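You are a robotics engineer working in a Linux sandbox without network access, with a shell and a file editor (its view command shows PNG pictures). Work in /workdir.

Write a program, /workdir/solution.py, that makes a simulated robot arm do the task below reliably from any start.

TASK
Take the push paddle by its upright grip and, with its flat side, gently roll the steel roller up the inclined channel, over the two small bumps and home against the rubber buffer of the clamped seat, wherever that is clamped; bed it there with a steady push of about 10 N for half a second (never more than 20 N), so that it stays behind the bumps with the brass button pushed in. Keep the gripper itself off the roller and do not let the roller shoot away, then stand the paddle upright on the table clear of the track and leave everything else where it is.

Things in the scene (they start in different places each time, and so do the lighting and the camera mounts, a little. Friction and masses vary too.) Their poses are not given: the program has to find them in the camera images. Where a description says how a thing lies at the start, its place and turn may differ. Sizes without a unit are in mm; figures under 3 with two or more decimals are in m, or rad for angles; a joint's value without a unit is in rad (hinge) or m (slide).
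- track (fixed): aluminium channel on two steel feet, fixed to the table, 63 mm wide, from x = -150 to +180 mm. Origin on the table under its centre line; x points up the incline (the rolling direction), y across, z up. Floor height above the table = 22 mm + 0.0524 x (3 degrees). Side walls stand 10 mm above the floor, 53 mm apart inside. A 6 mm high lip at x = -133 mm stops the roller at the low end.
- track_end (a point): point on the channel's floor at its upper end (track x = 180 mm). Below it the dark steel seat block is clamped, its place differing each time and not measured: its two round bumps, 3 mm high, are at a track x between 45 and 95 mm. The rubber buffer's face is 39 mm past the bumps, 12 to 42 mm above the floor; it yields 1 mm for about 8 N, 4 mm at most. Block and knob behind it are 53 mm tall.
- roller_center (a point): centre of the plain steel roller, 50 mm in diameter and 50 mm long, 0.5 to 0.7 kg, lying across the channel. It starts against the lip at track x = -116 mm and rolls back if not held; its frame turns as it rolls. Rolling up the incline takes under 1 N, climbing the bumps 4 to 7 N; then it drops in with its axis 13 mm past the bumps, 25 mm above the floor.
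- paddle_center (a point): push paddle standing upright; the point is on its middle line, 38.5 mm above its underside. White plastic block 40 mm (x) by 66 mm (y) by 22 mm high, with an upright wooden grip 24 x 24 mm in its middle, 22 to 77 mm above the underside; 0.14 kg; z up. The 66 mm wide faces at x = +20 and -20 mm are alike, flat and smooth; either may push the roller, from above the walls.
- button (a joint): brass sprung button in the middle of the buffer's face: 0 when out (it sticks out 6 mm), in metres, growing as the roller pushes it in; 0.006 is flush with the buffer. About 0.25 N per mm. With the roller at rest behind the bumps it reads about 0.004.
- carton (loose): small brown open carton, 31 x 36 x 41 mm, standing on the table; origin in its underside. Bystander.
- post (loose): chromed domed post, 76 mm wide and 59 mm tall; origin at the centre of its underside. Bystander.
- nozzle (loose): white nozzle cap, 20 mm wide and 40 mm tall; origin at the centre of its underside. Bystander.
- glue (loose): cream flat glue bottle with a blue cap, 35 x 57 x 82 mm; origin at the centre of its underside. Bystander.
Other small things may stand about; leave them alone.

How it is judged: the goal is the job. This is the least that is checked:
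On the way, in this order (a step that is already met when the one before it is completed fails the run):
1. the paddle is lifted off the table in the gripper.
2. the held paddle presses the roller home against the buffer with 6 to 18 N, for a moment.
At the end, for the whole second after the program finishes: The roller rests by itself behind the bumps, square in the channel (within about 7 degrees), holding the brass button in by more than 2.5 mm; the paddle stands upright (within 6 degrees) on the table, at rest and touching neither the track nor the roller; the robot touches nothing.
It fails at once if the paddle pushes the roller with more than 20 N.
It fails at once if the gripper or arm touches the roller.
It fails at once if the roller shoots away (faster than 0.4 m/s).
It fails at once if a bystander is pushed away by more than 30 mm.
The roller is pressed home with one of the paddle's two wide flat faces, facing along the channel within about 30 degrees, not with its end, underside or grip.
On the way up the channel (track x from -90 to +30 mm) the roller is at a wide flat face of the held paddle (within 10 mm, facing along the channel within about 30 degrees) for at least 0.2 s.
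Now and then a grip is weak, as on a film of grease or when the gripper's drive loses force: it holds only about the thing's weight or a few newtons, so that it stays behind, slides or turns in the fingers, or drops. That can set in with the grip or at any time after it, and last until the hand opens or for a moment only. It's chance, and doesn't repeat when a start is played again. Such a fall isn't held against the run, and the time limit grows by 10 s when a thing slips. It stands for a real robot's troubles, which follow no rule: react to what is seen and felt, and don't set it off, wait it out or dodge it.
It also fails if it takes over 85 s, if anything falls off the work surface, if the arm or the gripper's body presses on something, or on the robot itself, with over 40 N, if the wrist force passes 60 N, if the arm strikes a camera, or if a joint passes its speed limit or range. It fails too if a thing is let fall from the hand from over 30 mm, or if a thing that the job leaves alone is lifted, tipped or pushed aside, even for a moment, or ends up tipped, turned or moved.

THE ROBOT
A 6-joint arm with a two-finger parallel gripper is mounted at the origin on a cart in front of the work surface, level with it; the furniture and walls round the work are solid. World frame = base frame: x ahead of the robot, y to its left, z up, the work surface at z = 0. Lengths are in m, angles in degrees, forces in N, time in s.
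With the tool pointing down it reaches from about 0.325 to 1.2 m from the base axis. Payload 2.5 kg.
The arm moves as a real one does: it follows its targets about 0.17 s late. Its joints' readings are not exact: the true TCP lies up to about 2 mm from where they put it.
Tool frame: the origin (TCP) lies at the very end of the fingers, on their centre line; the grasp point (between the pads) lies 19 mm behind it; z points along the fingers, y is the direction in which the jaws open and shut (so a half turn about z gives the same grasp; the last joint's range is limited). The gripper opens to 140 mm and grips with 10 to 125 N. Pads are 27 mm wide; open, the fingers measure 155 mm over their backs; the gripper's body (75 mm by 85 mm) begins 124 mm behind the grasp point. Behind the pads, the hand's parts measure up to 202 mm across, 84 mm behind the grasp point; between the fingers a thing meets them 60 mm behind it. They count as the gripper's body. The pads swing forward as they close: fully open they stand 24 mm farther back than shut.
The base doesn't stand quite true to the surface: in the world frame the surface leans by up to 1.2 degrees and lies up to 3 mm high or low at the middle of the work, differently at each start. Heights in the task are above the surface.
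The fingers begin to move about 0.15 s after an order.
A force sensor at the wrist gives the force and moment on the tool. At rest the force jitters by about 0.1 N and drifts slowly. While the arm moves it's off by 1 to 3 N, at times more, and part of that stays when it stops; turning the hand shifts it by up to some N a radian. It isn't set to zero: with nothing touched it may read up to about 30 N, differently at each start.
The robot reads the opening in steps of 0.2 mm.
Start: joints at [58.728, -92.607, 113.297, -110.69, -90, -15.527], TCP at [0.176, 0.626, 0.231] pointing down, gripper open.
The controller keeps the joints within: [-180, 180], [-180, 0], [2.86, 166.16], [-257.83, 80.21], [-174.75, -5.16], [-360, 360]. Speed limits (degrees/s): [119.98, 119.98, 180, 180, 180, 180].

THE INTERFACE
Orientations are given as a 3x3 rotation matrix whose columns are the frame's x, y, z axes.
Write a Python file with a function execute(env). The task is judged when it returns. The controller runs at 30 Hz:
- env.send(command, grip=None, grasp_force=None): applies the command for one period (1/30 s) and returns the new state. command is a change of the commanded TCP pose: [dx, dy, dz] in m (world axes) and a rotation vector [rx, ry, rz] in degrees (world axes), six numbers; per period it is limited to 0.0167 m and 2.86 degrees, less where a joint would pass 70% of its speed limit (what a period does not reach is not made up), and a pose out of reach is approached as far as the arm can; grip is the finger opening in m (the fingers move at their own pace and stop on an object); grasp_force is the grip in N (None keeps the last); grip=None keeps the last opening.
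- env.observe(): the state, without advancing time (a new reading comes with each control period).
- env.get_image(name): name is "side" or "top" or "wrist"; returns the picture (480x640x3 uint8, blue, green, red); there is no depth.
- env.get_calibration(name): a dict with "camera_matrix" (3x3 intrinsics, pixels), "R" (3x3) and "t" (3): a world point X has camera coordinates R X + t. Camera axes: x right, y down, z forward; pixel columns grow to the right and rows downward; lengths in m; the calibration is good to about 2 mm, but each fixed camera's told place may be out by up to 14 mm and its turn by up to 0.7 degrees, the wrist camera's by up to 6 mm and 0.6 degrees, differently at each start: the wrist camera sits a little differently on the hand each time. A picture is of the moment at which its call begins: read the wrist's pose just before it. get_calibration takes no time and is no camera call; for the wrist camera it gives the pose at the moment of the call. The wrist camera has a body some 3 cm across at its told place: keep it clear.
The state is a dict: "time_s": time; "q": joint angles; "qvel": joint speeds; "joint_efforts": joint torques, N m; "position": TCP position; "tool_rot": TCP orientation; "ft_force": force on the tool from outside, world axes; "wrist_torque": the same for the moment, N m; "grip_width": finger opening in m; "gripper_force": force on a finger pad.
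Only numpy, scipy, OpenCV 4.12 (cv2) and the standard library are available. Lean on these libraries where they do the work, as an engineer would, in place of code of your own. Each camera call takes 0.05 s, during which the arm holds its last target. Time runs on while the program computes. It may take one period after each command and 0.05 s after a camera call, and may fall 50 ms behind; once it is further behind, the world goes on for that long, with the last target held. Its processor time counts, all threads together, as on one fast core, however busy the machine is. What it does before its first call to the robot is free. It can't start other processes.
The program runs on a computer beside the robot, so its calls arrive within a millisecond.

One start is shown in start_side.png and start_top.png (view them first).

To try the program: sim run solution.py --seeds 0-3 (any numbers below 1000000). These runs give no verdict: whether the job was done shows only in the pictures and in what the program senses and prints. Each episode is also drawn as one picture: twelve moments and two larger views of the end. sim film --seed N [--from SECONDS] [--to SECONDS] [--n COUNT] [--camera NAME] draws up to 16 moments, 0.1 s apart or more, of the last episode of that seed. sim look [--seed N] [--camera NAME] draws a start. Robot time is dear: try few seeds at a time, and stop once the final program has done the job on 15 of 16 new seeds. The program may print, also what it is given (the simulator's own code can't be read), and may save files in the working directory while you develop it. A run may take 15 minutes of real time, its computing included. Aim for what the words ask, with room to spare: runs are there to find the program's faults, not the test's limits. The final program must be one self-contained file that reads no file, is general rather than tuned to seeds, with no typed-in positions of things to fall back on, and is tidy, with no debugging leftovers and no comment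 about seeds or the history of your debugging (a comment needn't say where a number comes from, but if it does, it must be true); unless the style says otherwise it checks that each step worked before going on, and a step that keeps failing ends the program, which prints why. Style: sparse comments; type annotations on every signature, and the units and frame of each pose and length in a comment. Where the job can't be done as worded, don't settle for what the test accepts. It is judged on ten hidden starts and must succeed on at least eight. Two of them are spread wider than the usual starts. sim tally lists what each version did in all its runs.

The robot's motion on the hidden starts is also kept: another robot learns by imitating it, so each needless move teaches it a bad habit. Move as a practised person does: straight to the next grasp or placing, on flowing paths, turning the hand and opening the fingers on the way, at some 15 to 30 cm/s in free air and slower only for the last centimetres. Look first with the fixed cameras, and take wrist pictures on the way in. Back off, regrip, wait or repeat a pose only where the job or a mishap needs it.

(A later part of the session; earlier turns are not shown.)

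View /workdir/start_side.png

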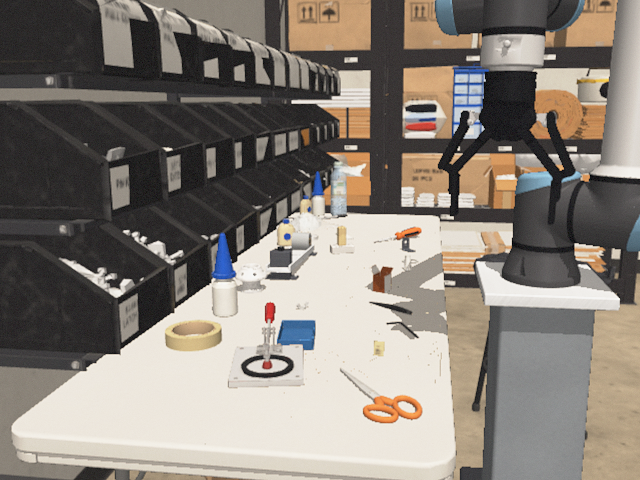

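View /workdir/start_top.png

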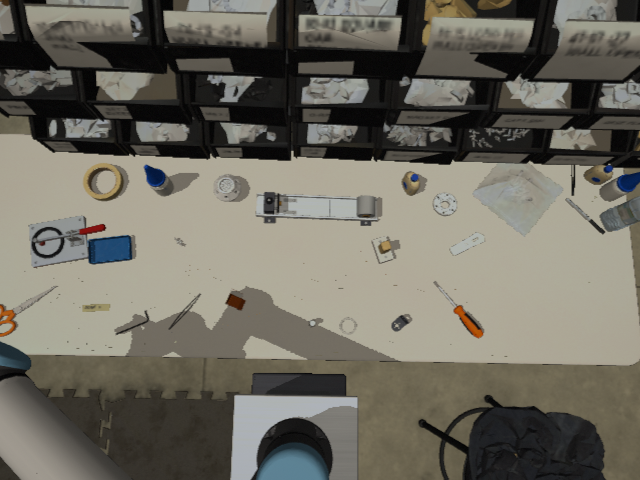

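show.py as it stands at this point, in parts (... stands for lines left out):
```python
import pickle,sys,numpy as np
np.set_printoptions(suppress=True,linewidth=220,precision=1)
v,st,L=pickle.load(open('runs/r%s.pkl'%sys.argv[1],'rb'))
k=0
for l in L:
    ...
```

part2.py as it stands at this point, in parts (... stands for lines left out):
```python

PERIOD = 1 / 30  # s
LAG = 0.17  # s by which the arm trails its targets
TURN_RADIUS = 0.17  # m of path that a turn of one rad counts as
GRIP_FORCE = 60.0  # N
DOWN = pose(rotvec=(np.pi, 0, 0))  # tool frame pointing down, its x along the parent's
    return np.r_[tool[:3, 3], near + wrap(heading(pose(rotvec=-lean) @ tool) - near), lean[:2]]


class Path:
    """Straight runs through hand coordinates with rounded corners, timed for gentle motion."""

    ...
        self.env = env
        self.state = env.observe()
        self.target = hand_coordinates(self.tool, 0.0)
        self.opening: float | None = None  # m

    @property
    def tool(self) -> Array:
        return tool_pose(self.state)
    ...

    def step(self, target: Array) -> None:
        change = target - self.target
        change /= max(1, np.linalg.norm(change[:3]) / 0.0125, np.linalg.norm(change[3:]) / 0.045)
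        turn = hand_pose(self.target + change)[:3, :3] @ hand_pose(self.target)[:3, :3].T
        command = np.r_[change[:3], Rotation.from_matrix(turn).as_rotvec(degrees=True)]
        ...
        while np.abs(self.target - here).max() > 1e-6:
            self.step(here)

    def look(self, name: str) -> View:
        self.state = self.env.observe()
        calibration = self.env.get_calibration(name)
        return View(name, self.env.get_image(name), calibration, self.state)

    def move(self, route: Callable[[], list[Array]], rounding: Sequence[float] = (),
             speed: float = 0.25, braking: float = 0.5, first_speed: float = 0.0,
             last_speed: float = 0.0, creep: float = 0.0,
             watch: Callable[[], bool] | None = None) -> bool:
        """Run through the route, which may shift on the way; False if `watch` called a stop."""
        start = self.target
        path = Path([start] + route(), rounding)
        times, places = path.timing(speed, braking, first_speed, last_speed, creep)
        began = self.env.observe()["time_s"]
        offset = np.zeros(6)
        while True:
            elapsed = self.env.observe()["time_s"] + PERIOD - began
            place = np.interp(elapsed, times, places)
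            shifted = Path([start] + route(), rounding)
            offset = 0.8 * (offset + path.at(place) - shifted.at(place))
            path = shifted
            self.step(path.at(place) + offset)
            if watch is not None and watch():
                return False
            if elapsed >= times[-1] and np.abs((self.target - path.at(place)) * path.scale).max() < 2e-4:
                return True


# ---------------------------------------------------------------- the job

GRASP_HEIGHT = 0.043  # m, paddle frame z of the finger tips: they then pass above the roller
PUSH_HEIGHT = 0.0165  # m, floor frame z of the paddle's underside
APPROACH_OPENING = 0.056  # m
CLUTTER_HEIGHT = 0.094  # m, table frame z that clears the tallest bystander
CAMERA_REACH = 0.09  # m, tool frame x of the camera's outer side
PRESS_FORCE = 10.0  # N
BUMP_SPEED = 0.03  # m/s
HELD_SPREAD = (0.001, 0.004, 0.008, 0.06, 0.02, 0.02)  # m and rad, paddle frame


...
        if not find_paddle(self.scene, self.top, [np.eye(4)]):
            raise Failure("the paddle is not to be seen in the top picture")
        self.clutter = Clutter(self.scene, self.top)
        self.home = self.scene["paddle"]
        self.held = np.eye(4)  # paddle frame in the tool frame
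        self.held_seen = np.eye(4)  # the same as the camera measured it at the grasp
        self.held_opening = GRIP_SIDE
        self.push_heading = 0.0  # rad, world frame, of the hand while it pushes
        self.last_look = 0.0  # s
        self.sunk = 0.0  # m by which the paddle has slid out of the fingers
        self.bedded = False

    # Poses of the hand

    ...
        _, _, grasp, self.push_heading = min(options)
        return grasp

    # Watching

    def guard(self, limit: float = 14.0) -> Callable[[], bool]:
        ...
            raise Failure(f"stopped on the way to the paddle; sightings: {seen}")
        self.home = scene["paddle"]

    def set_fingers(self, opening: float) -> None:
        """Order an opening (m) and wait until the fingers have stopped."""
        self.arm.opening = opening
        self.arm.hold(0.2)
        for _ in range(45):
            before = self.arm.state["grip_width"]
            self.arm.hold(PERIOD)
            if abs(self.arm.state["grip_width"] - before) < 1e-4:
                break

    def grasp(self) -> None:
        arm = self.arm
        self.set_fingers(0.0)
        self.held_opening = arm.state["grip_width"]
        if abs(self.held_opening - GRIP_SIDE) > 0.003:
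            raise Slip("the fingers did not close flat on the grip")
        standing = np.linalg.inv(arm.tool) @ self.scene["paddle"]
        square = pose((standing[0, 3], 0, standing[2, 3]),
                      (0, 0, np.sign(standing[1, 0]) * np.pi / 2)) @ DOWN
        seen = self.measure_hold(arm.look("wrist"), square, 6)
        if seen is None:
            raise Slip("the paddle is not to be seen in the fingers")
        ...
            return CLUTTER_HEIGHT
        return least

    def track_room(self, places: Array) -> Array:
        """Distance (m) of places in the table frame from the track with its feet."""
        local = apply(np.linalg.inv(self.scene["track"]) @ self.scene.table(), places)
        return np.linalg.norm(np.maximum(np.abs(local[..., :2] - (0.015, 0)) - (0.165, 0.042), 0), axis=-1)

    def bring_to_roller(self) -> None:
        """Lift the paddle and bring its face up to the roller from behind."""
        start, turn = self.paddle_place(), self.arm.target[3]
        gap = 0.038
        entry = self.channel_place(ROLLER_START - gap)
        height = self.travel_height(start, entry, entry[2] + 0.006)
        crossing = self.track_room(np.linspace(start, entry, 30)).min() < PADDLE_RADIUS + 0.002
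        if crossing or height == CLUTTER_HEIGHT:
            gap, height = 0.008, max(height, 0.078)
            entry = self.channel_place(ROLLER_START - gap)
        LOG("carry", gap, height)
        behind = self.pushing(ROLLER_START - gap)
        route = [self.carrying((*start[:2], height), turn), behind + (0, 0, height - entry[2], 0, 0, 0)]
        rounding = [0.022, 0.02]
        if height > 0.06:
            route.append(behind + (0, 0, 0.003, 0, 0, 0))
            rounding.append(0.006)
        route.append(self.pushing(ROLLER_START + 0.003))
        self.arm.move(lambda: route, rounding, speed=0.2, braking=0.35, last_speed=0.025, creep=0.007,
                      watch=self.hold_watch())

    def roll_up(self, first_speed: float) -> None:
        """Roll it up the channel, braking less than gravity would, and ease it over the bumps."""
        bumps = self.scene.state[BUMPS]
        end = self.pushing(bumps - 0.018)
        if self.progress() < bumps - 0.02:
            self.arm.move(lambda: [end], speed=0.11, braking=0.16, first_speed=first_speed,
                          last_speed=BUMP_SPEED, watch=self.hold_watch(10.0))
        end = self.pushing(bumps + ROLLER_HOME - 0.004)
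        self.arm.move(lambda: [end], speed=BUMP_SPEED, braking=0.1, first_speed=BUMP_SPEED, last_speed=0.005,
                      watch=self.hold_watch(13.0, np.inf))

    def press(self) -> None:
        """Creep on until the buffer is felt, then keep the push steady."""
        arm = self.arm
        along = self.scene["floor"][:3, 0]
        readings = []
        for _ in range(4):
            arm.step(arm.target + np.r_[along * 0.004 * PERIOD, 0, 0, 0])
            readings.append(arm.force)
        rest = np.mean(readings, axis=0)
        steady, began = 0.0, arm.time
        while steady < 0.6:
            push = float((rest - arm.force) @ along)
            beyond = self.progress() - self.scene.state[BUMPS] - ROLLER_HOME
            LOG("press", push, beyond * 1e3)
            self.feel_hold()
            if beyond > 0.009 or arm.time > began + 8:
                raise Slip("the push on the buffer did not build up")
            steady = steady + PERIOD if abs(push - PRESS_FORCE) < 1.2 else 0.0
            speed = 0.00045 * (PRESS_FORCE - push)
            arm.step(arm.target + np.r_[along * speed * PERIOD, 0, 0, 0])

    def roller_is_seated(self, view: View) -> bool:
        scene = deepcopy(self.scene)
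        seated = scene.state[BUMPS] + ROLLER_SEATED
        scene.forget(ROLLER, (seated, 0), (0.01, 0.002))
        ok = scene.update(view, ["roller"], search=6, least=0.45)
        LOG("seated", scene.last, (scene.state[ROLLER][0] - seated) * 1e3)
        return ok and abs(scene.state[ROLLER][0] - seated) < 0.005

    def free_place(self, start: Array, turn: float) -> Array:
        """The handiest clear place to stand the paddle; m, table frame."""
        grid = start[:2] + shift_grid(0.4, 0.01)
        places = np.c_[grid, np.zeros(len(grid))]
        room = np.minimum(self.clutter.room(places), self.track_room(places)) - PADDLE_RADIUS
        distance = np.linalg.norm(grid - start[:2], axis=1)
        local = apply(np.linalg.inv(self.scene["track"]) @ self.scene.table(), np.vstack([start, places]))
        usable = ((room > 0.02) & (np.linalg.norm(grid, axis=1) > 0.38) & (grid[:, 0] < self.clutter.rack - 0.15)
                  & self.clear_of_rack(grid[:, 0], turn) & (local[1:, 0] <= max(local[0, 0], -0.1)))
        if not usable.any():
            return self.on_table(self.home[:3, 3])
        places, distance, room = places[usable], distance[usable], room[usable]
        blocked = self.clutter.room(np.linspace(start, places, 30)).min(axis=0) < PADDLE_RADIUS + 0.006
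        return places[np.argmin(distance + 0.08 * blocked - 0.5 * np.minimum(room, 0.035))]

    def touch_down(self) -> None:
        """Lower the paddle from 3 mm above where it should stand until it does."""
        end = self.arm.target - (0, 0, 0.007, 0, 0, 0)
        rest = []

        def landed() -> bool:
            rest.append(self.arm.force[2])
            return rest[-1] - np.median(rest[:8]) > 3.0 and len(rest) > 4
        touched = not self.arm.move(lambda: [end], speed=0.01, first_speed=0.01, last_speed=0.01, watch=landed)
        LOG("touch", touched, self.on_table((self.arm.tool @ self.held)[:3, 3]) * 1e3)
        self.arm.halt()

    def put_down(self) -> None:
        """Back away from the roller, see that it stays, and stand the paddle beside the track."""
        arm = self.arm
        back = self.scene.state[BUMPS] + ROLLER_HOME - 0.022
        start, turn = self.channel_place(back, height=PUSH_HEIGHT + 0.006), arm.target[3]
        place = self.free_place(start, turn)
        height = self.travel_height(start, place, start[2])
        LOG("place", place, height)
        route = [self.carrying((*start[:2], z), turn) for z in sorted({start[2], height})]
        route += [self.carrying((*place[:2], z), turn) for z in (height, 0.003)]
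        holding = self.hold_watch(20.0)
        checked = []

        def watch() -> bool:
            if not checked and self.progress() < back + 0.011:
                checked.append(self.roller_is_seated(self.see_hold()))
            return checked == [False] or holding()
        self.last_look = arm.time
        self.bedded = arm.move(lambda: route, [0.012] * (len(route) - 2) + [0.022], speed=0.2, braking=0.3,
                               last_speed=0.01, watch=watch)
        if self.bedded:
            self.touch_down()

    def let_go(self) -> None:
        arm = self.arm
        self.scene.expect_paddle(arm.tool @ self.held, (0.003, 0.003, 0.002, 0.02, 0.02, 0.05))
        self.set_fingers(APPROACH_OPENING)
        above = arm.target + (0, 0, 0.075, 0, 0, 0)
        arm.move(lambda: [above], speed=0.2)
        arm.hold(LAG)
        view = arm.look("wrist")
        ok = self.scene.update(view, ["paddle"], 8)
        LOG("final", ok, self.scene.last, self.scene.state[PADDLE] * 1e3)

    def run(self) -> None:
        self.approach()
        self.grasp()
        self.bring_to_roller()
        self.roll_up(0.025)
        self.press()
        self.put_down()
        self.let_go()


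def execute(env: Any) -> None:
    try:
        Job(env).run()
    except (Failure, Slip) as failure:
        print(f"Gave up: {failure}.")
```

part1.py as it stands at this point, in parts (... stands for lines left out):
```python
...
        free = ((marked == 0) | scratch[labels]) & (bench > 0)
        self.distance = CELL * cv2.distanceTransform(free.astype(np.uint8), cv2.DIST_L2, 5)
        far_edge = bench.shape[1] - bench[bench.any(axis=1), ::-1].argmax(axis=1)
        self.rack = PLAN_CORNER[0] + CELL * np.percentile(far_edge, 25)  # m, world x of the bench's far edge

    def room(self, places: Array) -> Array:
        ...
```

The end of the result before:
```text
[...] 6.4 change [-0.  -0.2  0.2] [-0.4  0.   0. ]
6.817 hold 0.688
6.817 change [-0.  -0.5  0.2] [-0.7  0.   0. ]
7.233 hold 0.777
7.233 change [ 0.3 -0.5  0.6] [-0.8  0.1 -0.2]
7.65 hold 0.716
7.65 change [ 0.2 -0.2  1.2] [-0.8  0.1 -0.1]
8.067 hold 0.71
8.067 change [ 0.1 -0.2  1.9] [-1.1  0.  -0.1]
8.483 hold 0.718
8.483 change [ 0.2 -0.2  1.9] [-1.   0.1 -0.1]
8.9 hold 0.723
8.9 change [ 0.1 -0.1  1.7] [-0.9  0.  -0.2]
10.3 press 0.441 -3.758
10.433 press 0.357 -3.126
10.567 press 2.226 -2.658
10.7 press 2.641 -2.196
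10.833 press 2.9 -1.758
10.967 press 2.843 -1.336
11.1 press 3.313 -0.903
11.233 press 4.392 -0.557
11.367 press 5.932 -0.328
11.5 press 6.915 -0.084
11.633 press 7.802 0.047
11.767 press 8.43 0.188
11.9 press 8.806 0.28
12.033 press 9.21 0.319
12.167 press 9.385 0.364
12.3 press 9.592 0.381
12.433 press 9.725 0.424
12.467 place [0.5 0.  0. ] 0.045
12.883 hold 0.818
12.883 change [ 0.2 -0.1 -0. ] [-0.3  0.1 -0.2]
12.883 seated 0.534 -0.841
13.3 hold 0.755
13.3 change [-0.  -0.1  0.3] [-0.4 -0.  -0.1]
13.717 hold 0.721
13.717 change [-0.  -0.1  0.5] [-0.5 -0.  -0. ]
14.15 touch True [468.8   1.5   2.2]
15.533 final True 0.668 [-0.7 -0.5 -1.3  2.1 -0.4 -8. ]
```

View /workdir/pics/film_3_0.png

```bash
cd /workdir; cat > plot.py <<'E'
import pickle,sys,numpy as np,cv2
v,st,L=pickle.load(open('runs/r%s.pkl'%sys.argv[1],'rb'))
t=np.array([s['time_s'] for s,_,_ in st]);F=np.array([s['ft_force'] for s,_,_ in st]);P=np.array([s['position'] for s,_,_ in st])
sp=np.r_[0,np.linalg.norm(np.diff(P,axis=0),axis=1)/np.diff(t)]
rows=[(F-F[0],-15,15,'force'),(np.c_[sp,P[:,2]],0,.35,'speed,z'),(np.array([[s['gripper_force'],s['grip_width']*1e3] for s,_,_ in st]),0,100,'grip')]
ims=[]
for Y,lo,hi,n in rows:
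    im=np.full((260,1600,3),255,np.uint8)
    for k in range(int(t[-1])+1): x=int(k/t[-1]*1599);cv2.line(im,(x,0),(x,260),(220,)*3);cv2.putText(im,str(k),(x,255),0,.4,0)
    for y in np.linspace(lo,hi,7 if n=='force' else 8 if n!='grip' else 6): yy=int((hi-y)/(hi-lo)*259);cv2.line(im,(0,yy),(1600,yy),(220,)*3);cv2.putText(im,'%.2f'%y,(0,yy),0,.4,0)
    for j,c in zip(range(Y.shape[1]),[(0,0,255),(0,160,0),(255,0,0)]): cv2.polylines(im,[np.c_[t/t[-1]*1599,(hi-Y[:,j])/(hi-lo)*259].astype(np.int32)],False,c)
    ims.append(im)
W=[cv2.putText(cv2.resize(x[3][40:440,60:580],(266,205),interpolation=cv2.INTER_AREA),'%.1f'%x[1]['time_s'],(2,12),0,.5,(0,255,255)) for x in v[1:]]
W=W[:36];W+=[W[0]*0]*(-len(W)%6)
ims+=[np.pad(np.hstack(W[i:i+6]),((0,0),(0,4),(0,0))) for i in range(0,len(W),6)]
cv2.imwrite('a.png',np.vstack(ims))
E
python3 plot.py 0
```

View /workdir/a.png

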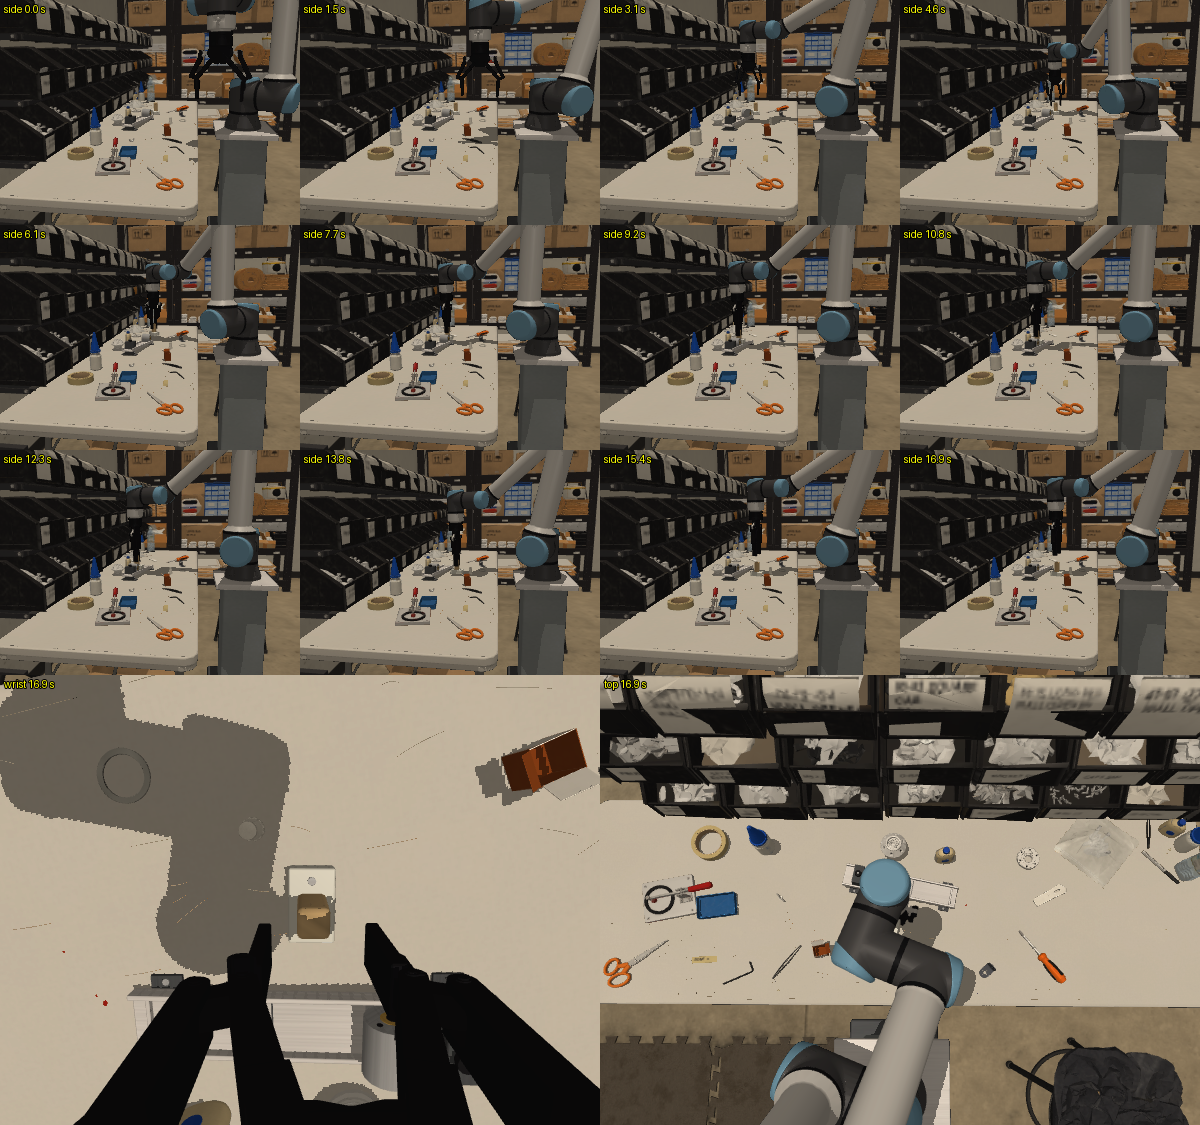

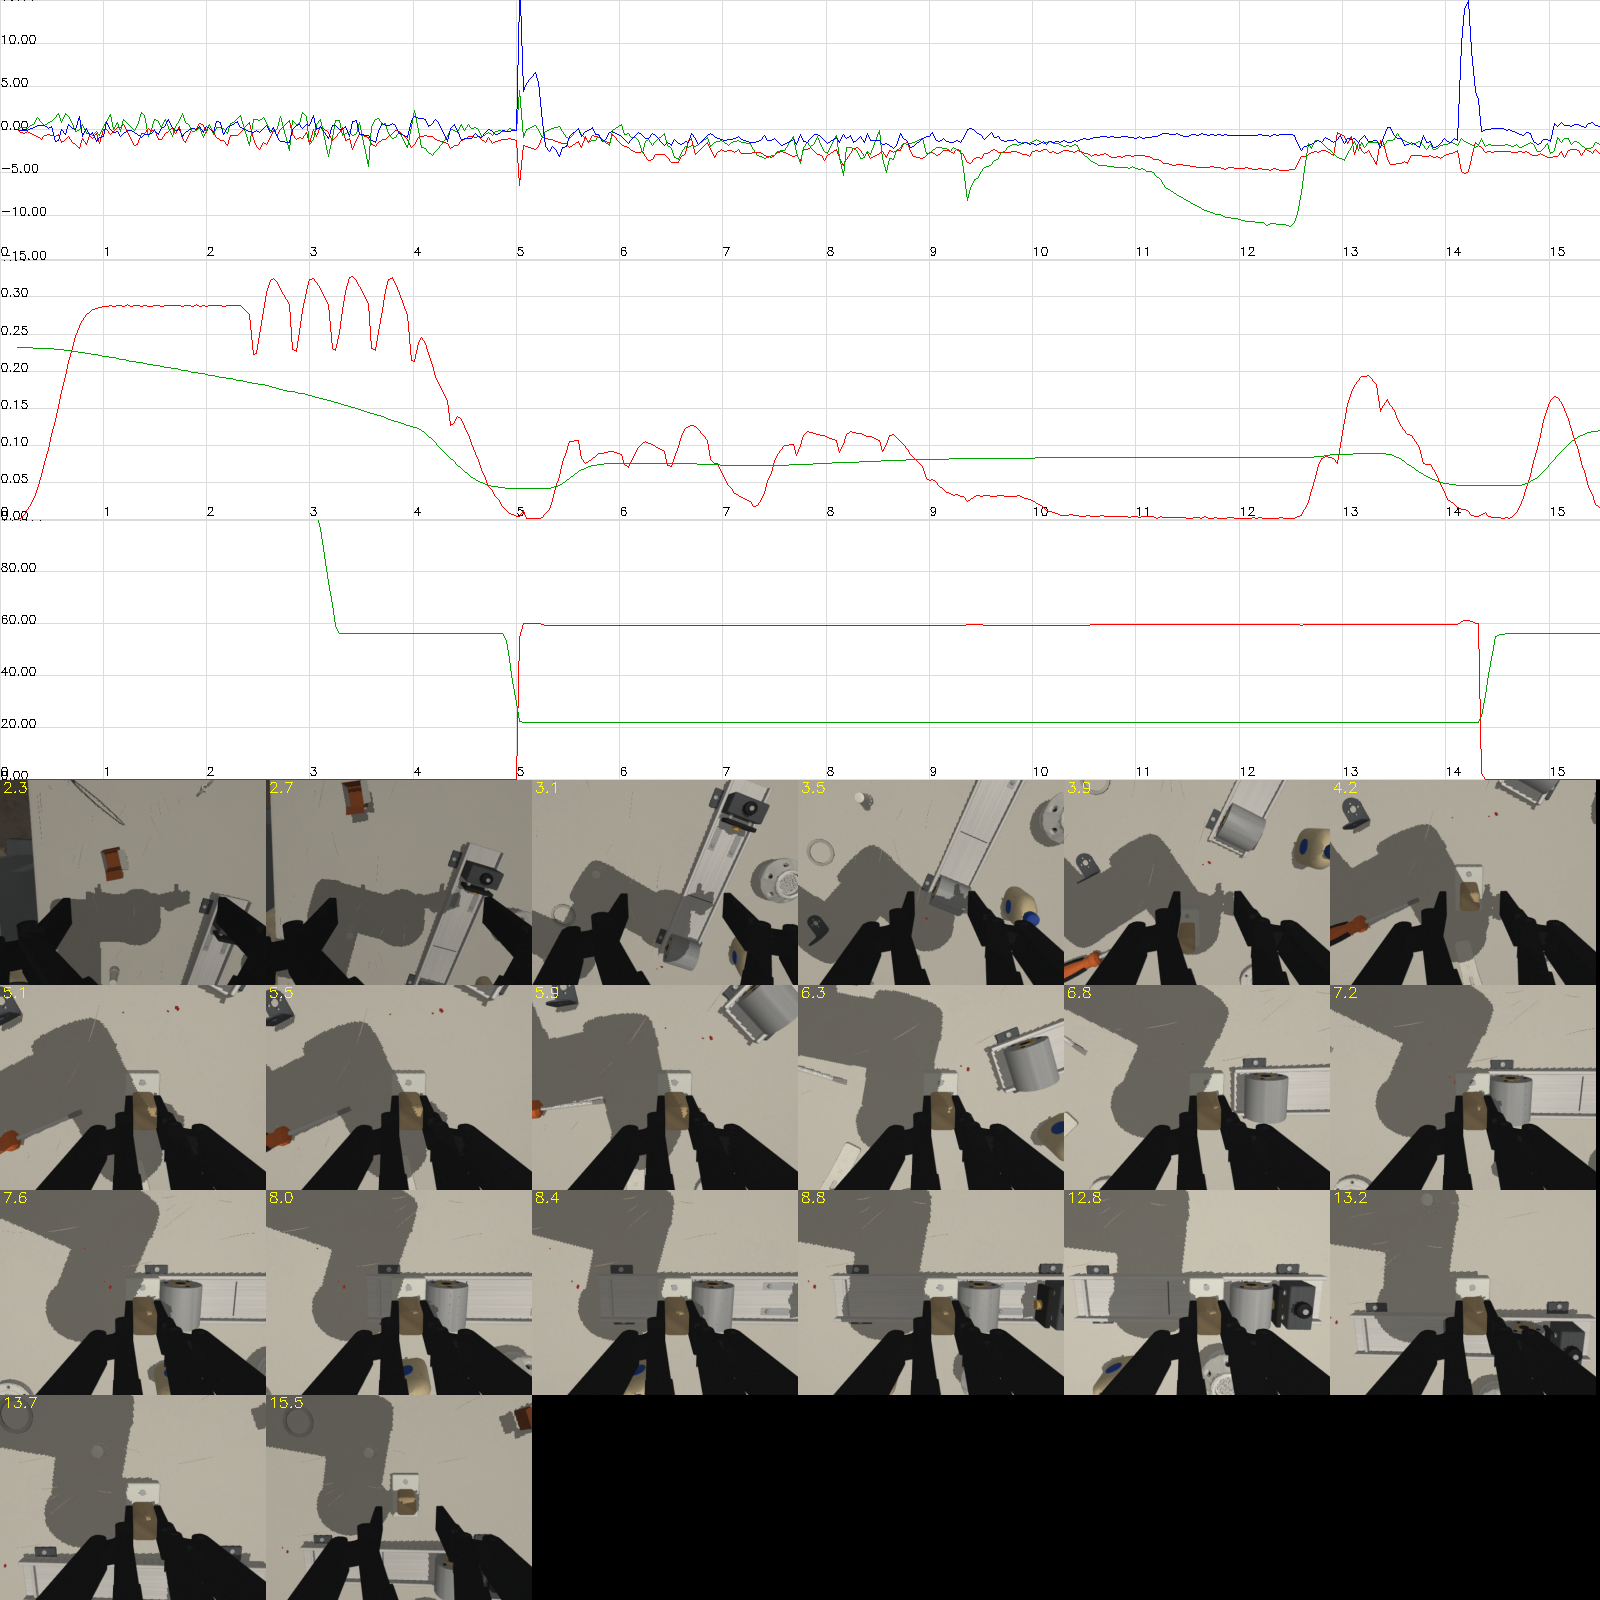

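```bash
cd /workdir; python3 - <<'E'
s=open('part2.py').read()
a=s.index("    def move(self");b=s.index("# ---------------------------------------------------------------- the job")
s=s[:a]+'''    def move(self, route: Callable[[], list[Array]], rounding: Sequence[float] = (),
             speed: float = 0.25, braking: float = 0.5, first_speed: float = 0.0,
             last_speed: float = 0.0, creep: float = 0.0, stop: Callable[[], bool] | None = None,
             due: Callable[[], bool] | None = None, see: Callable[[View], None] | None = None) -> bool:
        """Run through the route, which may shift on the way; False if `stop` ended it.

        Whenever a wrist picture is `due`, one is taken for `see` without stopping.
        """
        start = self.target
        path = Path([start] + route(), rounding)
        times, places = path.timing(speed, braking, first_speed, last_speed, creep)
        began = self.env.observe()["time_s"]
        offset = np.zeros(6)
        while True:
            looking = due is not None and due()
            elapsed = self.env.observe()["time_s"] + PERIOD - began + looking * CAMERA_TIME / 2
            place = np.interp(elapsed, times, places)
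            shifted = Path([start] + route(), rounding)
            offset = 0.8 * (offset + path.at(place) - shifted.at(place))
            path = shifted
            self.step(path.at(place) + offset)
            if stop is not None and stop():
                return False
            if looking:
                see(self.look("wrist"))
            if elapsed >= times[-1] and np.abs((self.target - path.at(place)) * path.scale).max() < 2e-4:
                return True


'''+s[b:]
s=s.replace("TURN_RADIUS = 0.17","CAMERA_TIME = 0.05  # s\nTURN_RADIUS = 0.15")
s=s.replace("/ 0.0125, np.linalg.norm(change[3:]) / 0.045","/ 0.016, np.linalg.norm(change[3:]) / 0.049")
s=s.replace('''        self.opening: float | None = None  # m
''','''        self.opening: float | None = None  # m
        self.last_look = 0.0  # s
''').replace('''        calibration = self.env.get_calibration(name)
''','''        self.last_look = self.time
        calibration = self.env.get_calibration(name)
''')
s=s.replace('''    def look(self, name''','''    def set_fingers(self, opening: float) -> None:
        """Order an opening (m) and wait until the fingers have stopped."""
        self.opening = opening
        self.hold(0.2)
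        for _ in range(45):
            before = self.state["grip_width"]
            self.hold(PERIOD)
            if abs(self.state["grip_width"] - before) < 1e-4:
                break

    def guard(self, limit: float = 14.0) -> Callable[[], bool]:
        """A test that is true once the wrist force has changed by `limit` N from now."""
        rest = self.force
        return lambda: bool(np.linalg.norm(self.force - rest) > limit)

    def every(self, interval: float) -> Callable[[], bool]:
        """A test that is true once the last picture is `interval` s old."""
        return lambda: self.time > self.last_look + interval

    def look(self, name''')
s=s.replace("        self.last_look = 0.0  # s\n        self.sunk = 0.0  # m by which the paddle has slid out of the fingers\n","")
a=s.index("    # Watching")
s=s[:a]+'''    def track_room(self, places: Array) -> Array:
        """Distance (m) of places in the table frame from the track with its feet."""
        local = apply(np.linalg.inv(self.scene["track"]) @ self.scene.table(), places)
        return np.linalg.norm(np.maximum(np.abs(local[..., :2] - (0.015, 0)) - (0.165, 0.042), 0), axis=-1)

    def in_channel(self, paddle: Array) -> bool:
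        """Whether a paddle pose is low over the walls, with its wide faces along them."""
        local = np.linalg.inv(self.scene["floor"]) @ paddle
        x, y, z = local[:3, 3]
        return x > -0.165 and abs(y) < 0.012 and 0.005 < z < 0.035 and abs(local[0, 0]) > 0.95

    def corridor_blocked(self, start: Array, ends: Array) -> Array:
        """Whether a low paddle would pass near clutter between places in the table frame."""
        return self.clutter.room(np.linspace(start, ends, 30)).min(axis=0) < PADDLE_RADIUS + 0.006

    def free_place(self, start: Array, room_needed: float) -> Array:
        """The handiest place (table frame) to stand the paddle with that much room round it; m."""
        grid = start[:2] + shift_grid(0.4, 0.01)
        places = np.c_[grid, np.zeros(len(grid))]
        room = np.minimum(self.clutter.room(places), self.track_room(places)) - PADDLE_RADIUS
        along = (grid - start[:2]) @ self.scene["track"][:2, 0]
        usable = ((room > room_needed) & (np.linalg.norm(grid, axis=1) > 0.36)
                  & (grid[:, 0] < self.clutter.rack - 0.13) & self.clear_of_rack(grid[:, 0], self.arm.target[3])
                  & ((along < 0.001) | (self.track_room(start) > PADDLE_RADIUS)))
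        if not usable.any():
            return self.home
        places, room = places[usable], room[usable]
        cost = np.linalg.norm(places[:, :2] - start[:2], axis=1) - 1.5 * np.minimum(room, room_needed + 0.012)
        return places[np.argmin(cost + 0.08 * self.corridor_blocked(start, places))]

    # Watching the grip

    def measure_hold(self, view: View, expected: Array) -> Array | None:
        """Paddle frame in the tool frame as the wrist camera sees it, near the expected one."""
        scene = deepcopy(self.scene)
        scene.expect_paddle(view.tool @ expected, HELD_SPREAD)
        ok = scene.update(view, ["paddle"], search=6, least=0.45)
        LOG("hold", scene.last)
        if not ok:
            return None
        return np.linalg.inv(view.tool) @ scene["paddle"]

    def measure_slipped_hold(self, view: View) -> Array | None:
        """The same after the paddle has slid or swung between the pads."""
        projection = self.scene.projection(view)
        pivot = pose((0, 0, 0.06))
        trials = []
        for sunk in np.arange(-0.004, 0.04, 0.006):
            for swing in np.radians(np.arange(-30, 31, 10)):
                held = self.held @ pose((0, 0, -sunk)) @ pivot @ pose(rotvec=(swing, 0, 0)) @ np.linalg.inv(pivot)
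                edges = visible_edges(view, projection, {"paddle": view.tool @ held})
                shifts = np.c_[np.zeros(33), np.arange(-24, 25, 1.5)]
                fits = edges.fit(view, shifts)
                middle = apply(view.tool @ held, (0, 0, 0.04))
                gain = np.diff(project(projection, [middle, middle + 0.001 * view.tool[:3, 0]])[:, 1])[0]
                trials.append((fits.max(), pose((0.001 * shifts[fits.argmax(), 1] / gain, 0, 0)) @ held))
        return self.measure_hold(view, max(trials, key=lambda trial: trial[0])[1])

    def feel_hold(self) -> None:
        state = self.arm.state
        if abs(state["grip_width"] - self.held_opening) > 0.002 or state["gripper_force"] < 0.4 * GRIP_FORCE:
            raise Slip("the grip gave way")

    def see_hold(self, view: View) -> None:
        seen = self.measure_hold(view, self.held_seen)
        if seen is None:
            raise Slip("the paddle is not where it was in the fingers")
        change = np.linalg.inv(self.held_seen) @ seen
        LOG("change", change[:3, 3] * 1e3, Rotation.from_matrix(change[:3, :3]).as_rotvec(degrees=True))
        if np.linalg.norm(change[:3, 3]) > 0.004 or np.linalg.norm(change[:2, 2]) > 0.07:
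            raise Slip("the paddle slid in the fingers")

    def hold_guard(self, limit: float = 14.0) -> Callable[[], bool]:
        """A stop test that raises Slip if the grip gives or the force changes by `limit` N."""
        struck = self.arm.guard(limit)

        def check() -> bool:
            self.feel_hold()
            if struck():
                raise Slip("the paddle met something")
            return False
        return check

    def roller_is_seated(self, view: View) -> bool:
        scene = deepcopy(self.scene)
        seated = scene.state[BUMPS] + ROLLER_SEATED
        scene.forget(ROLLER, (seated, 0), (0.01, 0.002))
        ok = scene.update(view, ["roller"], search=6, least=0.4)
        LOG("seated", scene.last, (scene.state[ROLLER][0] - seated) * 1e3)
        return ok and abs(scene.state[ROLLER][0] - seated) < 0.005

    # Steps

    def approach(self) -> None:
        """Pass over the track, sharpening the estimate on the way, and come down round the grip."""
        arm, scene = self.arm, self.scene
        turn = self.choose_headings()
        middle = scene["track"][:2, 3] + (0, 0.05)
        middle *= np.clip(np.linalg.norm(middle), 0.45, 0.56) / np.linalg.norm(middle)
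        share = np.linalg.norm(middle - arm.target[:2])
        share /= share + np.linalg.norm(middle - scene["paddle"][:2, 3])
        over = np.r_[middle, 0.17, arm.target[3] + 1.15 * share * (turn - arm.target[3]), 0, 0]
        sightings = {FINGERS: 0, FIXTURE: 0, ("paddle",): 0}
        struck, stale = arm.guard(), arm.every(0.4)

        def due() -> bool:
            near = any(sightings.values()) or np.linalg.norm(arm.hand[:2] - middle) < 0.17
            return near and arm.hand[2] > 0.07 and stale()

        def see(view: View) -> None:
            for names in sightings:
                if names != FINGERS or arm.opening is None:
                    sightings[names] += scene.update(view, names, scene.search_radius(view, names[0]))
                    LOG("update", names[0], scene.last, scene.state * 1e3)
            if sightings[FINGERS]:
                arm.opening = APPROACH_OPENING

        def unsure() -> bool:
            return struck() or (arm.target[2] < 0.095 and not all(sightings.values()))

        if not arm.move(lambda: [over, self.grasp_hand(turn, 0.075), self.grasp_hand(turn)], (0.3, 0.04),
                        speed=0.28, braking=0.3, stop=unsure, due=due, see=see):
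            arm.halt()
            if not sightings[FIXTURE]:
                raise Failure("the wrist camera did not find the track")
            raise Slip("the way down to the paddle was not sure")
        self.home = self.on_table(scene["paddle"][:3, 3])

    def grasp(self) -> None:
        arm = self.arm
        arm.hold(0.13)
        arm.set_fingers(0.0)
        self.held_opening = arm.state["grip_width"]
        standing = np.linalg.inv(arm.tool) @ self.scene["paddle"]
        self.held = pose((standing[0, 3], 0, standing[2, 3]), (0, 0, np.sign(standing[1, 0]) * np.pi / 2)) @ DOWN
        if abs(self.held_opening - GRIP_SIDE) > 0.004:
            raise Slip("the fingers did not close flat on the grip")
        seen = self.measure_hold(arm.look("wrist"), self.held)
        if seen is None:
            raise Slip("the paddle is not to be seen in the fingers")
        self.held_seen = seen
        LOG("held", standing[:3, 3] * 1e3, seen[:3, 3] * 1e3, Rotation.from_matrix(self.held[:3, :3].T @ seen[:3, :3]).as_rotvec(degrees=True), arm.state["gripper_force"], self.held_opening)

    def bring_to_roller(self) -> None:
        """Lift the paddle and bring its face up to the roller from behind."""
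        arm = self.arm
        start, turn = self.paddle_place(), arm.target[3]
        roller = self.scene.state[BUMPS] - 0.025 if self.seated else ROLLER_START
        gap = 0.038
        entry = self.channel_place(roller - gap)
        height = entry[2] + 0.006
        if self.track_room(np.linspace(start, entry, 30)).min() < PADDLE_RADIUS + 0.002:
            gap, height = 0.008, 0.078
        if self.seated or self.corridor_blocked(start, entry):
            gap, height = 0.008, CLUTTER_HEIGHT
        LOG("carry", gap, height)
        behind = self.pushing(roller - gap)
        route = [self.carrying((*start[:2], height), turn), raised(behind, height - entry[2])]
        rounding = [0.022, 0.02]
        if height > 0.06:
            route.append(raised(behind, 0.003))
            rounding.append(0.006)
        route.append(self.pushing(roller + 0.003))
        arm.move(lambda: route, rounding, speed=0.22, braking=0.35, last_speed=CONTACT_SPEED, creep=0.007,
                 stop=self.hold_guard(), due=arm.every(0.35), see=self.see_hold)

    def roll_up(self, first_speed: float) -> None:
        """Roll it up to the bumps, braking less than gravity would so that it stays on the paddle."""
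        arm = self.arm
        end = self.scene.state[BUMPS] - 0.018
        near = min(self.progress() + 0.02, end - 0.001)
        route = [self.pushing(near), self.pushing(end)]
        stale = arm.every(0.9)
        arm.move(lambda: route, [0.01], speed=0.11, braking=0.16, first_speed=first_speed,
                 last_speed=CONTACT_SPEED, stop=self.hold_guard(10.0),
                 due=lambda: stale() and self.progress() > end - 0.02, see=self.see_hold)

    def climb_bumps(self) -> Array:
        """Ease it over; returns the wrist force (N, world frame) felt once it has run ahead."""
        arm = self.arm
        home = self.scene.state[BUMPS] + ROLLER_HOME
        end = self.pushing(home - 0.004)
        check, unloaded = self.hold_guard(13.0), []

        def stop() -> bool:
            if self.progress() > home - 0.011:
                unloaded.append(arm.force)
            return check()
        arm.move(lambda: [end], speed=CONTACT_SPEED, braking=0.08, first_speed=CONTACT_SPEED,
                 last_speed=0.005, stop=stop)
        if not unloaded:
            raise Slip("the paddle did not get past the bumps")
        return np.median(unloaded, axis=0)

    def press(self, rest: Array) -> None:
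        """Creep on until the buffer is felt, then keep the push steady; `rest` is the unloaded force."""
        arm = self.arm
        along = self.scene["floor"][:3, 0]
        steady, began = 0.0, arm.time
        while steady < 0.55:
            push = float((rest - arm.force) @ along)
            beyond = self.progress() - self.scene.state[BUMPS] - ROLLER_HOME
            LOG("press", push, beyond * 1e3)
            self.feel_hold()
            if beyond > 0.007 or arm.time > began + 6:
                raise Slip("the push on the buffer did not build up")
            steady = steady + PERIOD if abs(push - PRESS_FORCE) < 1.0 else 0.0
            speed = np.clip(0.0006 * (PRESS_FORCE - push), -0.01, 0.005)
            arm.step(arm.target + np.r_[along * speed * PERIOD, 0, 0, 0])
        self.bedded = True

    def touch_down(self, travel: float) -> None:
        """Lower the paddle slowly until it is felt to stand, by at most `travel` m."""
        arm = self.arm
        end = raised(arm.target, -travel)
        forces = []

        def landed() -> bool:
            forces.append(arm.force[2])
            return len(forces) > 4 and forces[-1] - np.median(forces[:10]) > 3.0
        touched = not arm.move(lambda: [end], speed=LANDING_SPEED, first_speed=LANDING_SPEED,
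                               last_speed=LANDING_SPEED, stop=landed)
        LOG("touch", touched, self.on_table((self.arm.tool @ self.held)[:3, 3]) * 1e3)
        arm.halt()

    def carry_down(self, start: Array, place: Array, height: float, **watching: Any) -> bool:
        """Carry the paddle by way of `start` at a height to just above a place; m, table frame."""
        turn = self.arm.target[3]
        route = [self.carrying((*start[:2], z), turn) for z in sorted({start[2], height})]
        route += [self.carrying((*place[:2], z), turn) for z in (height, 0.004)]
        return self.arm.move(lambda: route, [0.012] * (len(route) - 2) + [0.022], speed=0.2, braking=0.3,
                             last_speed=LANDING_SPEED, creep=0.001, **watching)

    def put_down(self) -> None:
        """Back away from the roller, see that it stays, and stand the paddle beside the track."""
        arm = self.arm
        back = self.scene.state[BUMPS] + ROLLER_HOME - 0.022
        from_channel = self.in_channel(arm.tool @ self.held)
        if from_channel:
            start = self.channel_place(min(back, self.progress() - 0.004), height=PUSH_HEIGHT + 0.006)
        else:
            start = np.r_[self.paddle_place()[:2], CLUTTER_HEIGHT]
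        place = self.free_place(start, 0.015)
        height = CLUTTER_HEIGHT if self.corridor_blocked(start, place) else start[2]
        LOG("place", place * 1e3, height)
        stale = arm.every(0.35)

        def see(view: View) -> None:
            if from_channel and not self.seated:
                self.seated = self.bedded = self.roller_is_seated(view)
                if not self.seated:
                    raise Slip("the roller did not stay in its seat")
            self.see_hold(view)
        self.carry_down(start, place, height, stop=self.hold_guard(20.0), see=see,
                        due=lambda: stale() and (self.seated or self.progress() < back + 0.012))
        self.touch_down(0.008)

    def let_go(self) -> None:
        """Open, rise clear and see that the paddle stands."""
        arm = self.arm
        self.scene.expect_paddle(arm.tool @ self.held, RELEASED_SPREAD)
        arm.set_fingers(APPROACH_OPENING)
        above = raised(arm.target, 0.075)
        arm.move(lambda: [above], speed=0.2)
        arm.hold(LAG)
        if not self.scene.update(arm.look("wrist"), ["paddle"], search=8, least=0.45):
            self.search_paddle()
        LOG("final", self.scene.last, self.scene.state[PADDLE] * 1e3)

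    def paddle_is_parked(self) -> bool:
        paddle = np.linalg.inv(self.scene.table()) @ self.scene["paddle"]
        outline = apply(paddle, BODIES["paddle"][0].points)
        return paddle[2, 2] > 0.99 and abs(paddle[2, 3]) < 0.008 and self.track_room(outline).min() > 0.008

    # Mishaps

    def set_down_slipped(self) -> None:
        """Stand a paddle that is still between the pads on the walls or the table, and let go of it."""
        arm, scene = self.arm, self.scene
        bumps = scene.state[BUMPS]
        if self.in_channel(arm.tool @ self.held) and self.progress() > bumps - 0.02:
            back = self.pushing(bumps - 0.024)
            arm.move(lambda: [back], speed=0.05, braking=0.2)
            arm.hold(LAG)
        view = arm.look("wrist")
        nominal, seen = self.held, self.measure_slipped_hold(view)
        hanging = arm.tool @ (nominal if seen is None else seen)
        lowest = apply(hanging, BODIES["paddle"][0].corners)[:, 2].min()
        sunk = max(0.0, (arm.tool @ nominal)[2, 3] - lowest)
        LOG("slipped", seen is not None, sunk * 1e3, self.on_table(hanging[:3, 3]) * 1e3, arm.state["gripper_force"], arm.state["grip_width"])
        if self.in_channel(hanging):
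            self.seated = self.seated or self.roller_is_seated(view)
            on_walls = self.pushing(max(self.progress(), -0.07), height=WALL_TOP + min(sunk + 0.003, 0.0065))
            arm.move(lambda: [on_walls], speed=0.06, braking=0.16, last_speed=LANDING_SPEED, stop=arm.guard())
            self.touch_down(min(sunk, 0.0035) + 0.004)
        else:
            start = self.paddle_place()
            place = start
            outline = self.on_table(apply(hanging, BODIES["paddle"][0].points))
            moved = np.linalg.norm(start[:2] - self.home[:2]) > 0.012
            cramped = min(self.track_room(outline).min(), self.clutter.room(outline).min()) < 0.003
            if moved and cramped and start[2] - sunk > 0.004:
                place = self.free_place(start, 0.005)
            turn = arm.target[3]
            route = [self.carrying((*place[:2], z), turn) for z in (start[2], min(start[2], sunk + 0.005))]
            arm.move(lambda: route, [0.01], speed=0.12, braking=0.3, last_speed=LANDING_SPEED, stop=arm.guard())
            self.touch_down(min(sunk + 0.005, self.paddle_place()[2]) + 0.002 if seen is None else 0.01)
        scene.expect_paddle(arm.tool @ (nominal if seen is None else seen), RELEASED_SPREAD)
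        arm.set_fingers(REGRIP_OPENING)

    def search_paddle(self) -> None:
        """Rise and look for a paddle that has left the hand."""
        arm, scene = self.arm, self.scene
        arm.opening = 0.11
        for height in (0.14, 0.26):
            above = np.r_[arm.target[:2], max(height, arm.target[2]), arm.target[3], 0, 0]
            arm.move(lambda: [above])
            arm.hold(LAG)
            view = arm.look("wrist")
            ok = find_paddle(scene, view, [np.eye(4), pose((0, 0, 0.032))])
            LOG("search", ok, scene.last, scene["paddle"] * 1e3)
            if ok:
                return
        raise Failure("the paddle is not to be found")

    def recover(self) -> None:
        """Get the paddle standing free of the fingers, and find out where."""
        arm, scene = self.arm, self.scene
        arm.halt()
        arm.hold(0.1)
        if arm.opening == 0 and arm.state["grip_width"] > 0.012:
            self.set_down_slipped()
            if arm.state["grip_width"] > 0.03 and self.settled_paddle_seen():
                return
        self.search_paddle()

    def settled_paddle_seen(self) -> bool:
        """Fit the paddle just let go of, standing on the walls or the table between the fingers."""
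        scene = self.scene
        view = self.arm.look("wrist")
        paddle = scene["paddle"]
        support = scene["floor"] @ pose((0, 0, WALL_TOP)) if self.in_channel(paddle) else scene.table()
        local = np.linalg.inv(support) @ paddle
        scene.expect_paddle(support @ pose((*local[:2, 3], 0), (0, 0, heading(local))), STANDING_SPREAD)
        ok = scene.update(view, ["paddle"], search=24, least=0.5)
        LOG("settled", ok, scene.last, scene.state[PADDLE] * 1e3)
        return ok

    def reach_again(self) -> None:
        arm = self.arm
        turn = arm.target[3]
        grasp = self.grasp_hand(turn)
        if self.in_channel(self.scene["paddle"]) and arm.opening == REGRIP_OPENING:
            local = apply(np.linalg.inv(self.scene["floor"]), self.scene["paddle"][:3, 3])
            self.held[0, 3] = 0
            grasp = self.pushing(self.progress(), local[1], WALL_TOP)
        route = [grasp]
        if arm.opening != REGRIP_OPENING:
            arm.opening = APPROACH_OPENING
            route = [self.grasp_hand(turn, 0.075), grasp]
        if not arm.move(lambda: route, [0.04] * (len(route) - 1), speed=0.2, braking=0.3, stop=arm.guard()):
            raise Slip("the hand met something on the way to the paddle")

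    def work(self) -> None:
        """Do what is left of the job, starting with the open fingers round the grip."""
        self.grasp()
        if not self.bedded:
            rolling = self.in_channel(self.arm.tool @ self.held)
            if not rolling:
                self.bring_to_roller()
            self.roll_up(0.0 if rolling else CONTACT_SPEED)
            self.press(self.climb_bumps())
        self.put_down()
        self.let_go()

    def run(self) -> None:
        reach = self.approach
        for _ in range(ATTEMPTS):
            try:
                reach()
                self.work()
            except Slip as slip:
                print(f"At {self.arm.time:.1f} s {slip}; taking hold afresh.")
                self.recover()
            if self.bedded and self.paddle_is_parked():
                self.rise()
                return
            reach = self.reach_again
        raise Failure(f"the job was not done in {ATTEMPTS} attempts")

    def rise(self) -> None:
        if self.arm.target[2] < 0.1:
            above = raised(self.arm.target, 0.075)
            self.arm.move(lambda: [above], speed=0.2)
            self.arm.hold(LAG)


def execute(env: Any) -> None:
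    try:
        Job(env).run()
    except Failure as failure:
        print(f"Gave up: {failure}.")
'''
s=s.replace("BUMP_SPEED = 0.03  # m/s\n","CONTACT_SPEED = 0.028  # m/s, on meeting the roller and over the bumps\nLANDING_SPEED = 0.008  # m/s\nATTEMPTS = 6\nRELEASED_SPREAD = (0.003, 0.003, 0.002, 0.02, 0.02, 0.05)  # m and rad, paddle frame\n")
s=s.replace("CLUTTER_HEIGHT = ","REGRIP_OPENING = 0.044  # m\nCLUTTER_HEIGHT = ",1)
s=s.replace('self.home = self.scene["paddle"]\n','self.home = self.on_table(self.scene["paddle"][:3, 3])  # m, table frame: where it stood\n',1)
s=s.replace("        self.bedded = False\n","        self.seated = False  # the roller has been seen to rest behind the bumps\n        self.bedded = False  # it has had its steady push\n",1)
s=s.replace('''class Path:''','''def raised(hand: Array, height: float) -> Array:
    """The hand coordinates moved up by `height` m."""
    return hand + (0, 0, height, 0, 0, 0)


class Path:''')
open('part2.py','w').write(s)
s=open('part1.py').read()
s=s.replace("CELL * np.percentile(far_edge, 25)","CELL * np.percentile(far_edge, 45) - 0.01")
open('part1.py','w').write(s)
E
cat part1.py part2.py harness.py > dev.py; sim run dev.py --seeds 1-4; for i in 1 2 3 4; do echo == $i; python3 show.py $i update,hold,press; done
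```

```text
seed 1: ran (18.02 s, 0.63 s of it while the program computed)
  peaks (forces smoothed over 0.04 s; joint_speed as a share of its limit): {'wrist_N': 9.8, 'joint_speed': 0.38}
  printed:
    run 2
seed 2: ran (23.22 s, 0.57 s of it while the program computed)
  peaks (forces smoothed over 0.04 s; joint_speed as a share of its limit): {'wrist_N': 10.43, 'joint_speed': 0.34}
  printed:
    At 7.7 s the paddle slid in the fingers; taking hold afresh.
    run 4
seed 3: ran (17.57 s, 0.77 s of it while the program computed)
  peaks (forces smoothed over 0.04 s; joint_speed as a share of its limit): {'wrist_N': 12.17, 'joint_speed': 0.32}
  printed:
    run 1
seed 4: ran (17.53 s, 0.37 s of it while the program computed)
  peaks (forces smoothed over 0.04 s; joint_speed as a share of its limit): {'wrist_N': 10.62, 'joint_speed': 0.38}
  printed:
    run 3
seed 1 drawn, picture: /workdir/pics/film_7_1.png
seed 2 drawn, picture: /workdir/pics/film_7_2.png
seed 3 drawn, picture: /workdir/pics/film_7_3.png
seed 4 drawn, picture: /workdir/pics/film_7_4.png
4 run
== 1
5.783 held [-0.1 -0.4 43.3] [-1.2 -0.1 44.6] [1.4 0.  0. ] 59.127 0.022
5.783 carry 0.038 0.034
6.167 change [ 0.1  0.5 -0. ] [0.4 0.  0. ]
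6.55 change [ 0.1  0.5 -0. ] [0.4 0.1 0. ]
6.967 change [0.1 0.5 0.2] [0.5 0.  0. ]
7.35 change [0.3 0.2 1.4] [0.5 0.2 0.2]
9.3 change [-0.1  0.7 -1.3] [ 0.  -0.1 -0.1]
12.567 place [396.7  83.8   0. ] 0.046
13.017 seated 0.525 -0.935
13.017 change [-0.   0.6 -0.5] [ 0.2 -0.  -0. ]
13.4 change [0.1 0.5 0.1] [0.3 0.1 0. ]
13.817 change [0.1 0.5 0.1] [0.3 0.  0. ]
14.883 touch True [396.8  83.7  -1.3]
16.267 final 0.551 [ 0.5  0.4 -0.9  6.2 -0.6 -6.7]
== 2
5.217 held [ 0.4 -0.3 43.4] [-0.   0.1 45.2] [0.1 0.  0.1] 58.849 0.022
5.217 carry 0.008 0.094
5.6 change [ 0.  -0.  -0.4] [ 0.2 -0.  -0.1]
5.983 change [-0.  -0.  -0.4] [ 0.2 -0.1 -0. ]
6.4 change [-0.1 -0.   0.6] [-0.2 -0.1  0. ]
6.783 change [-0.1 -0.   0.2] [-0.1 -0.1 -0. ]
7.167 change [-0.2  0.   0.5] [-0.1 -0.1  0. ]
7.55 change [0.9 0.1 3.4] [-1.1  0.5 -0.4]
7.967 change [0.6 0.2 2.5] [-0.8  0.3 -0.3]
9.683 change [0.  0.1 0.8] [-0.3 -0.  -0.1]
13.117 place [455.9  54.2   0. ] 0.045
13.567 seated 0.579 -1.077
13.567 change [-0.2  0.   0. ] [-0.3 -0.1 -0. ]
13.983 change [-0.2  0.  -0.3] [-0.2 -0.1  0. ]
14.367 change [-0.2 -0.  -0.4] [-0.2 -0.1  0. ]
15.333 touch True [455.8  54.2  -0.9]
16.717 final 0.522 [ 0.2  0.2 -0.9 -1.4  2.1  1. ]
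== 3
5.5 held [-0.2 -0.3 43.4] [-1.  -0.  46.2] [ 0.6  0.  -0.2] 58.871 0.022
5.5 carry 0.038 0.034
5.917 change [-0.   0.1 -1.3] [-0.4  0.  -0.2]
6.3 change [-0.2  0.1 -1.2] [-0.4 -0.1 -0.3]
6.717 change [ 0.   0.1 -1.6] [-0.4  0.1 -0.2]
7.1 change [ 0.   0.1 -1.6] [-0.4  0.  -0.2]
7.483 change [ 0.   0.1 -0.8] [-0.1  0.1 -0.1]
9.367 change [-0.   0.1 -1.9] [-0.5  0.  -0.2]
12.667 place [452.2 167.6   0. ] 0.046
13.117 seated 0.707 -1.326
13.117 change [ 0.1  0.2 -0.6] [ 0.   0.1 -0.2]
13.533 change [-0.1  0.1 -1.3] [-0.3 -0.  -0.2]
13.95 change [-0.   0.1 -1.3] [-0.3  0.  -0.2]
14.85 touch True [452.2 167.6  -0.6]
16.233 final 0.651 [  0.4   0.3  -1.5   0.5  -6.1 -28.4]
== 4
5.7 held [ 0.3 -0.3 43.5] [-0.9 -0.2 45.8] [-0.3 -0.1  0.1] 59.292 0.022
5.7 carry 0.008 0.094
6.117 change [-0.1 -0.1 -0.6] [ 0.1 -0.  -0.1]
6.533 change [-0.1  0.1 -0.5] [ 0.2 -0.1 -0.1]
6.917 change [ 0.  -0.  -0.7] [ 0.  -0.  -0.1]
7.3 change [ 0.2  0.1 -0.8] [ 0.1  0.  -0.1]
7.717 change [-0.3  0.1  4.5] [-1.7 -0.2  0. ]
8.0 slipped True 8.865 [ 531.  -124.8   87.4] 58.912 0.022
10.233 touch False [ 529.1 -134.6    5. ]
10.65 settled True 0.737 [-1.1  2.1 -0.  -0.  -0.  14.8]
11.4 held [ 0.4  0.  43.3] [-0.6  0.2 46.5] [-0.   0.1 -0.1] 59.853 0.022
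11.4 carry 0.008 0.094
11.817 change [ 0.1 -0.1 -1.8] [ 0.6  0.1 -0. ]
12.233 change [ 0.1 -0.2 -1.8] [ 0.6  0.1 -0. ]
12.617 change [ 0.4 -0.2 -1.7] [ 0.5  0.2 -0.1]
13.033 change [ 0.2 -0.1 -0.7] [ 0.2  0.2 -0.1]
14.85 change [ 0.3 -0.1 -0.2] [-0.1  0.2 -0.1]
18.25 place [640.8 -19.7   0. ] 0.045
18.7 seated 0.634 0.019
18.7 change [ 0.2 -0.1 -0.5] [ 0.1  0.1 -0.1]
19.117 change [ 0.1 -0.1 -1.6] [ 0.5  0.1 -0.1]
19.533 change [ 0.1 -0.1 -1.7] [ 0.6  0.1 -0.1]
20.533 touch True [640.7 -19.8  -0. ]
21.917 final 0.819 [ 0.5 -0.3 -1.6 -2.9 -4.   4.8]
```

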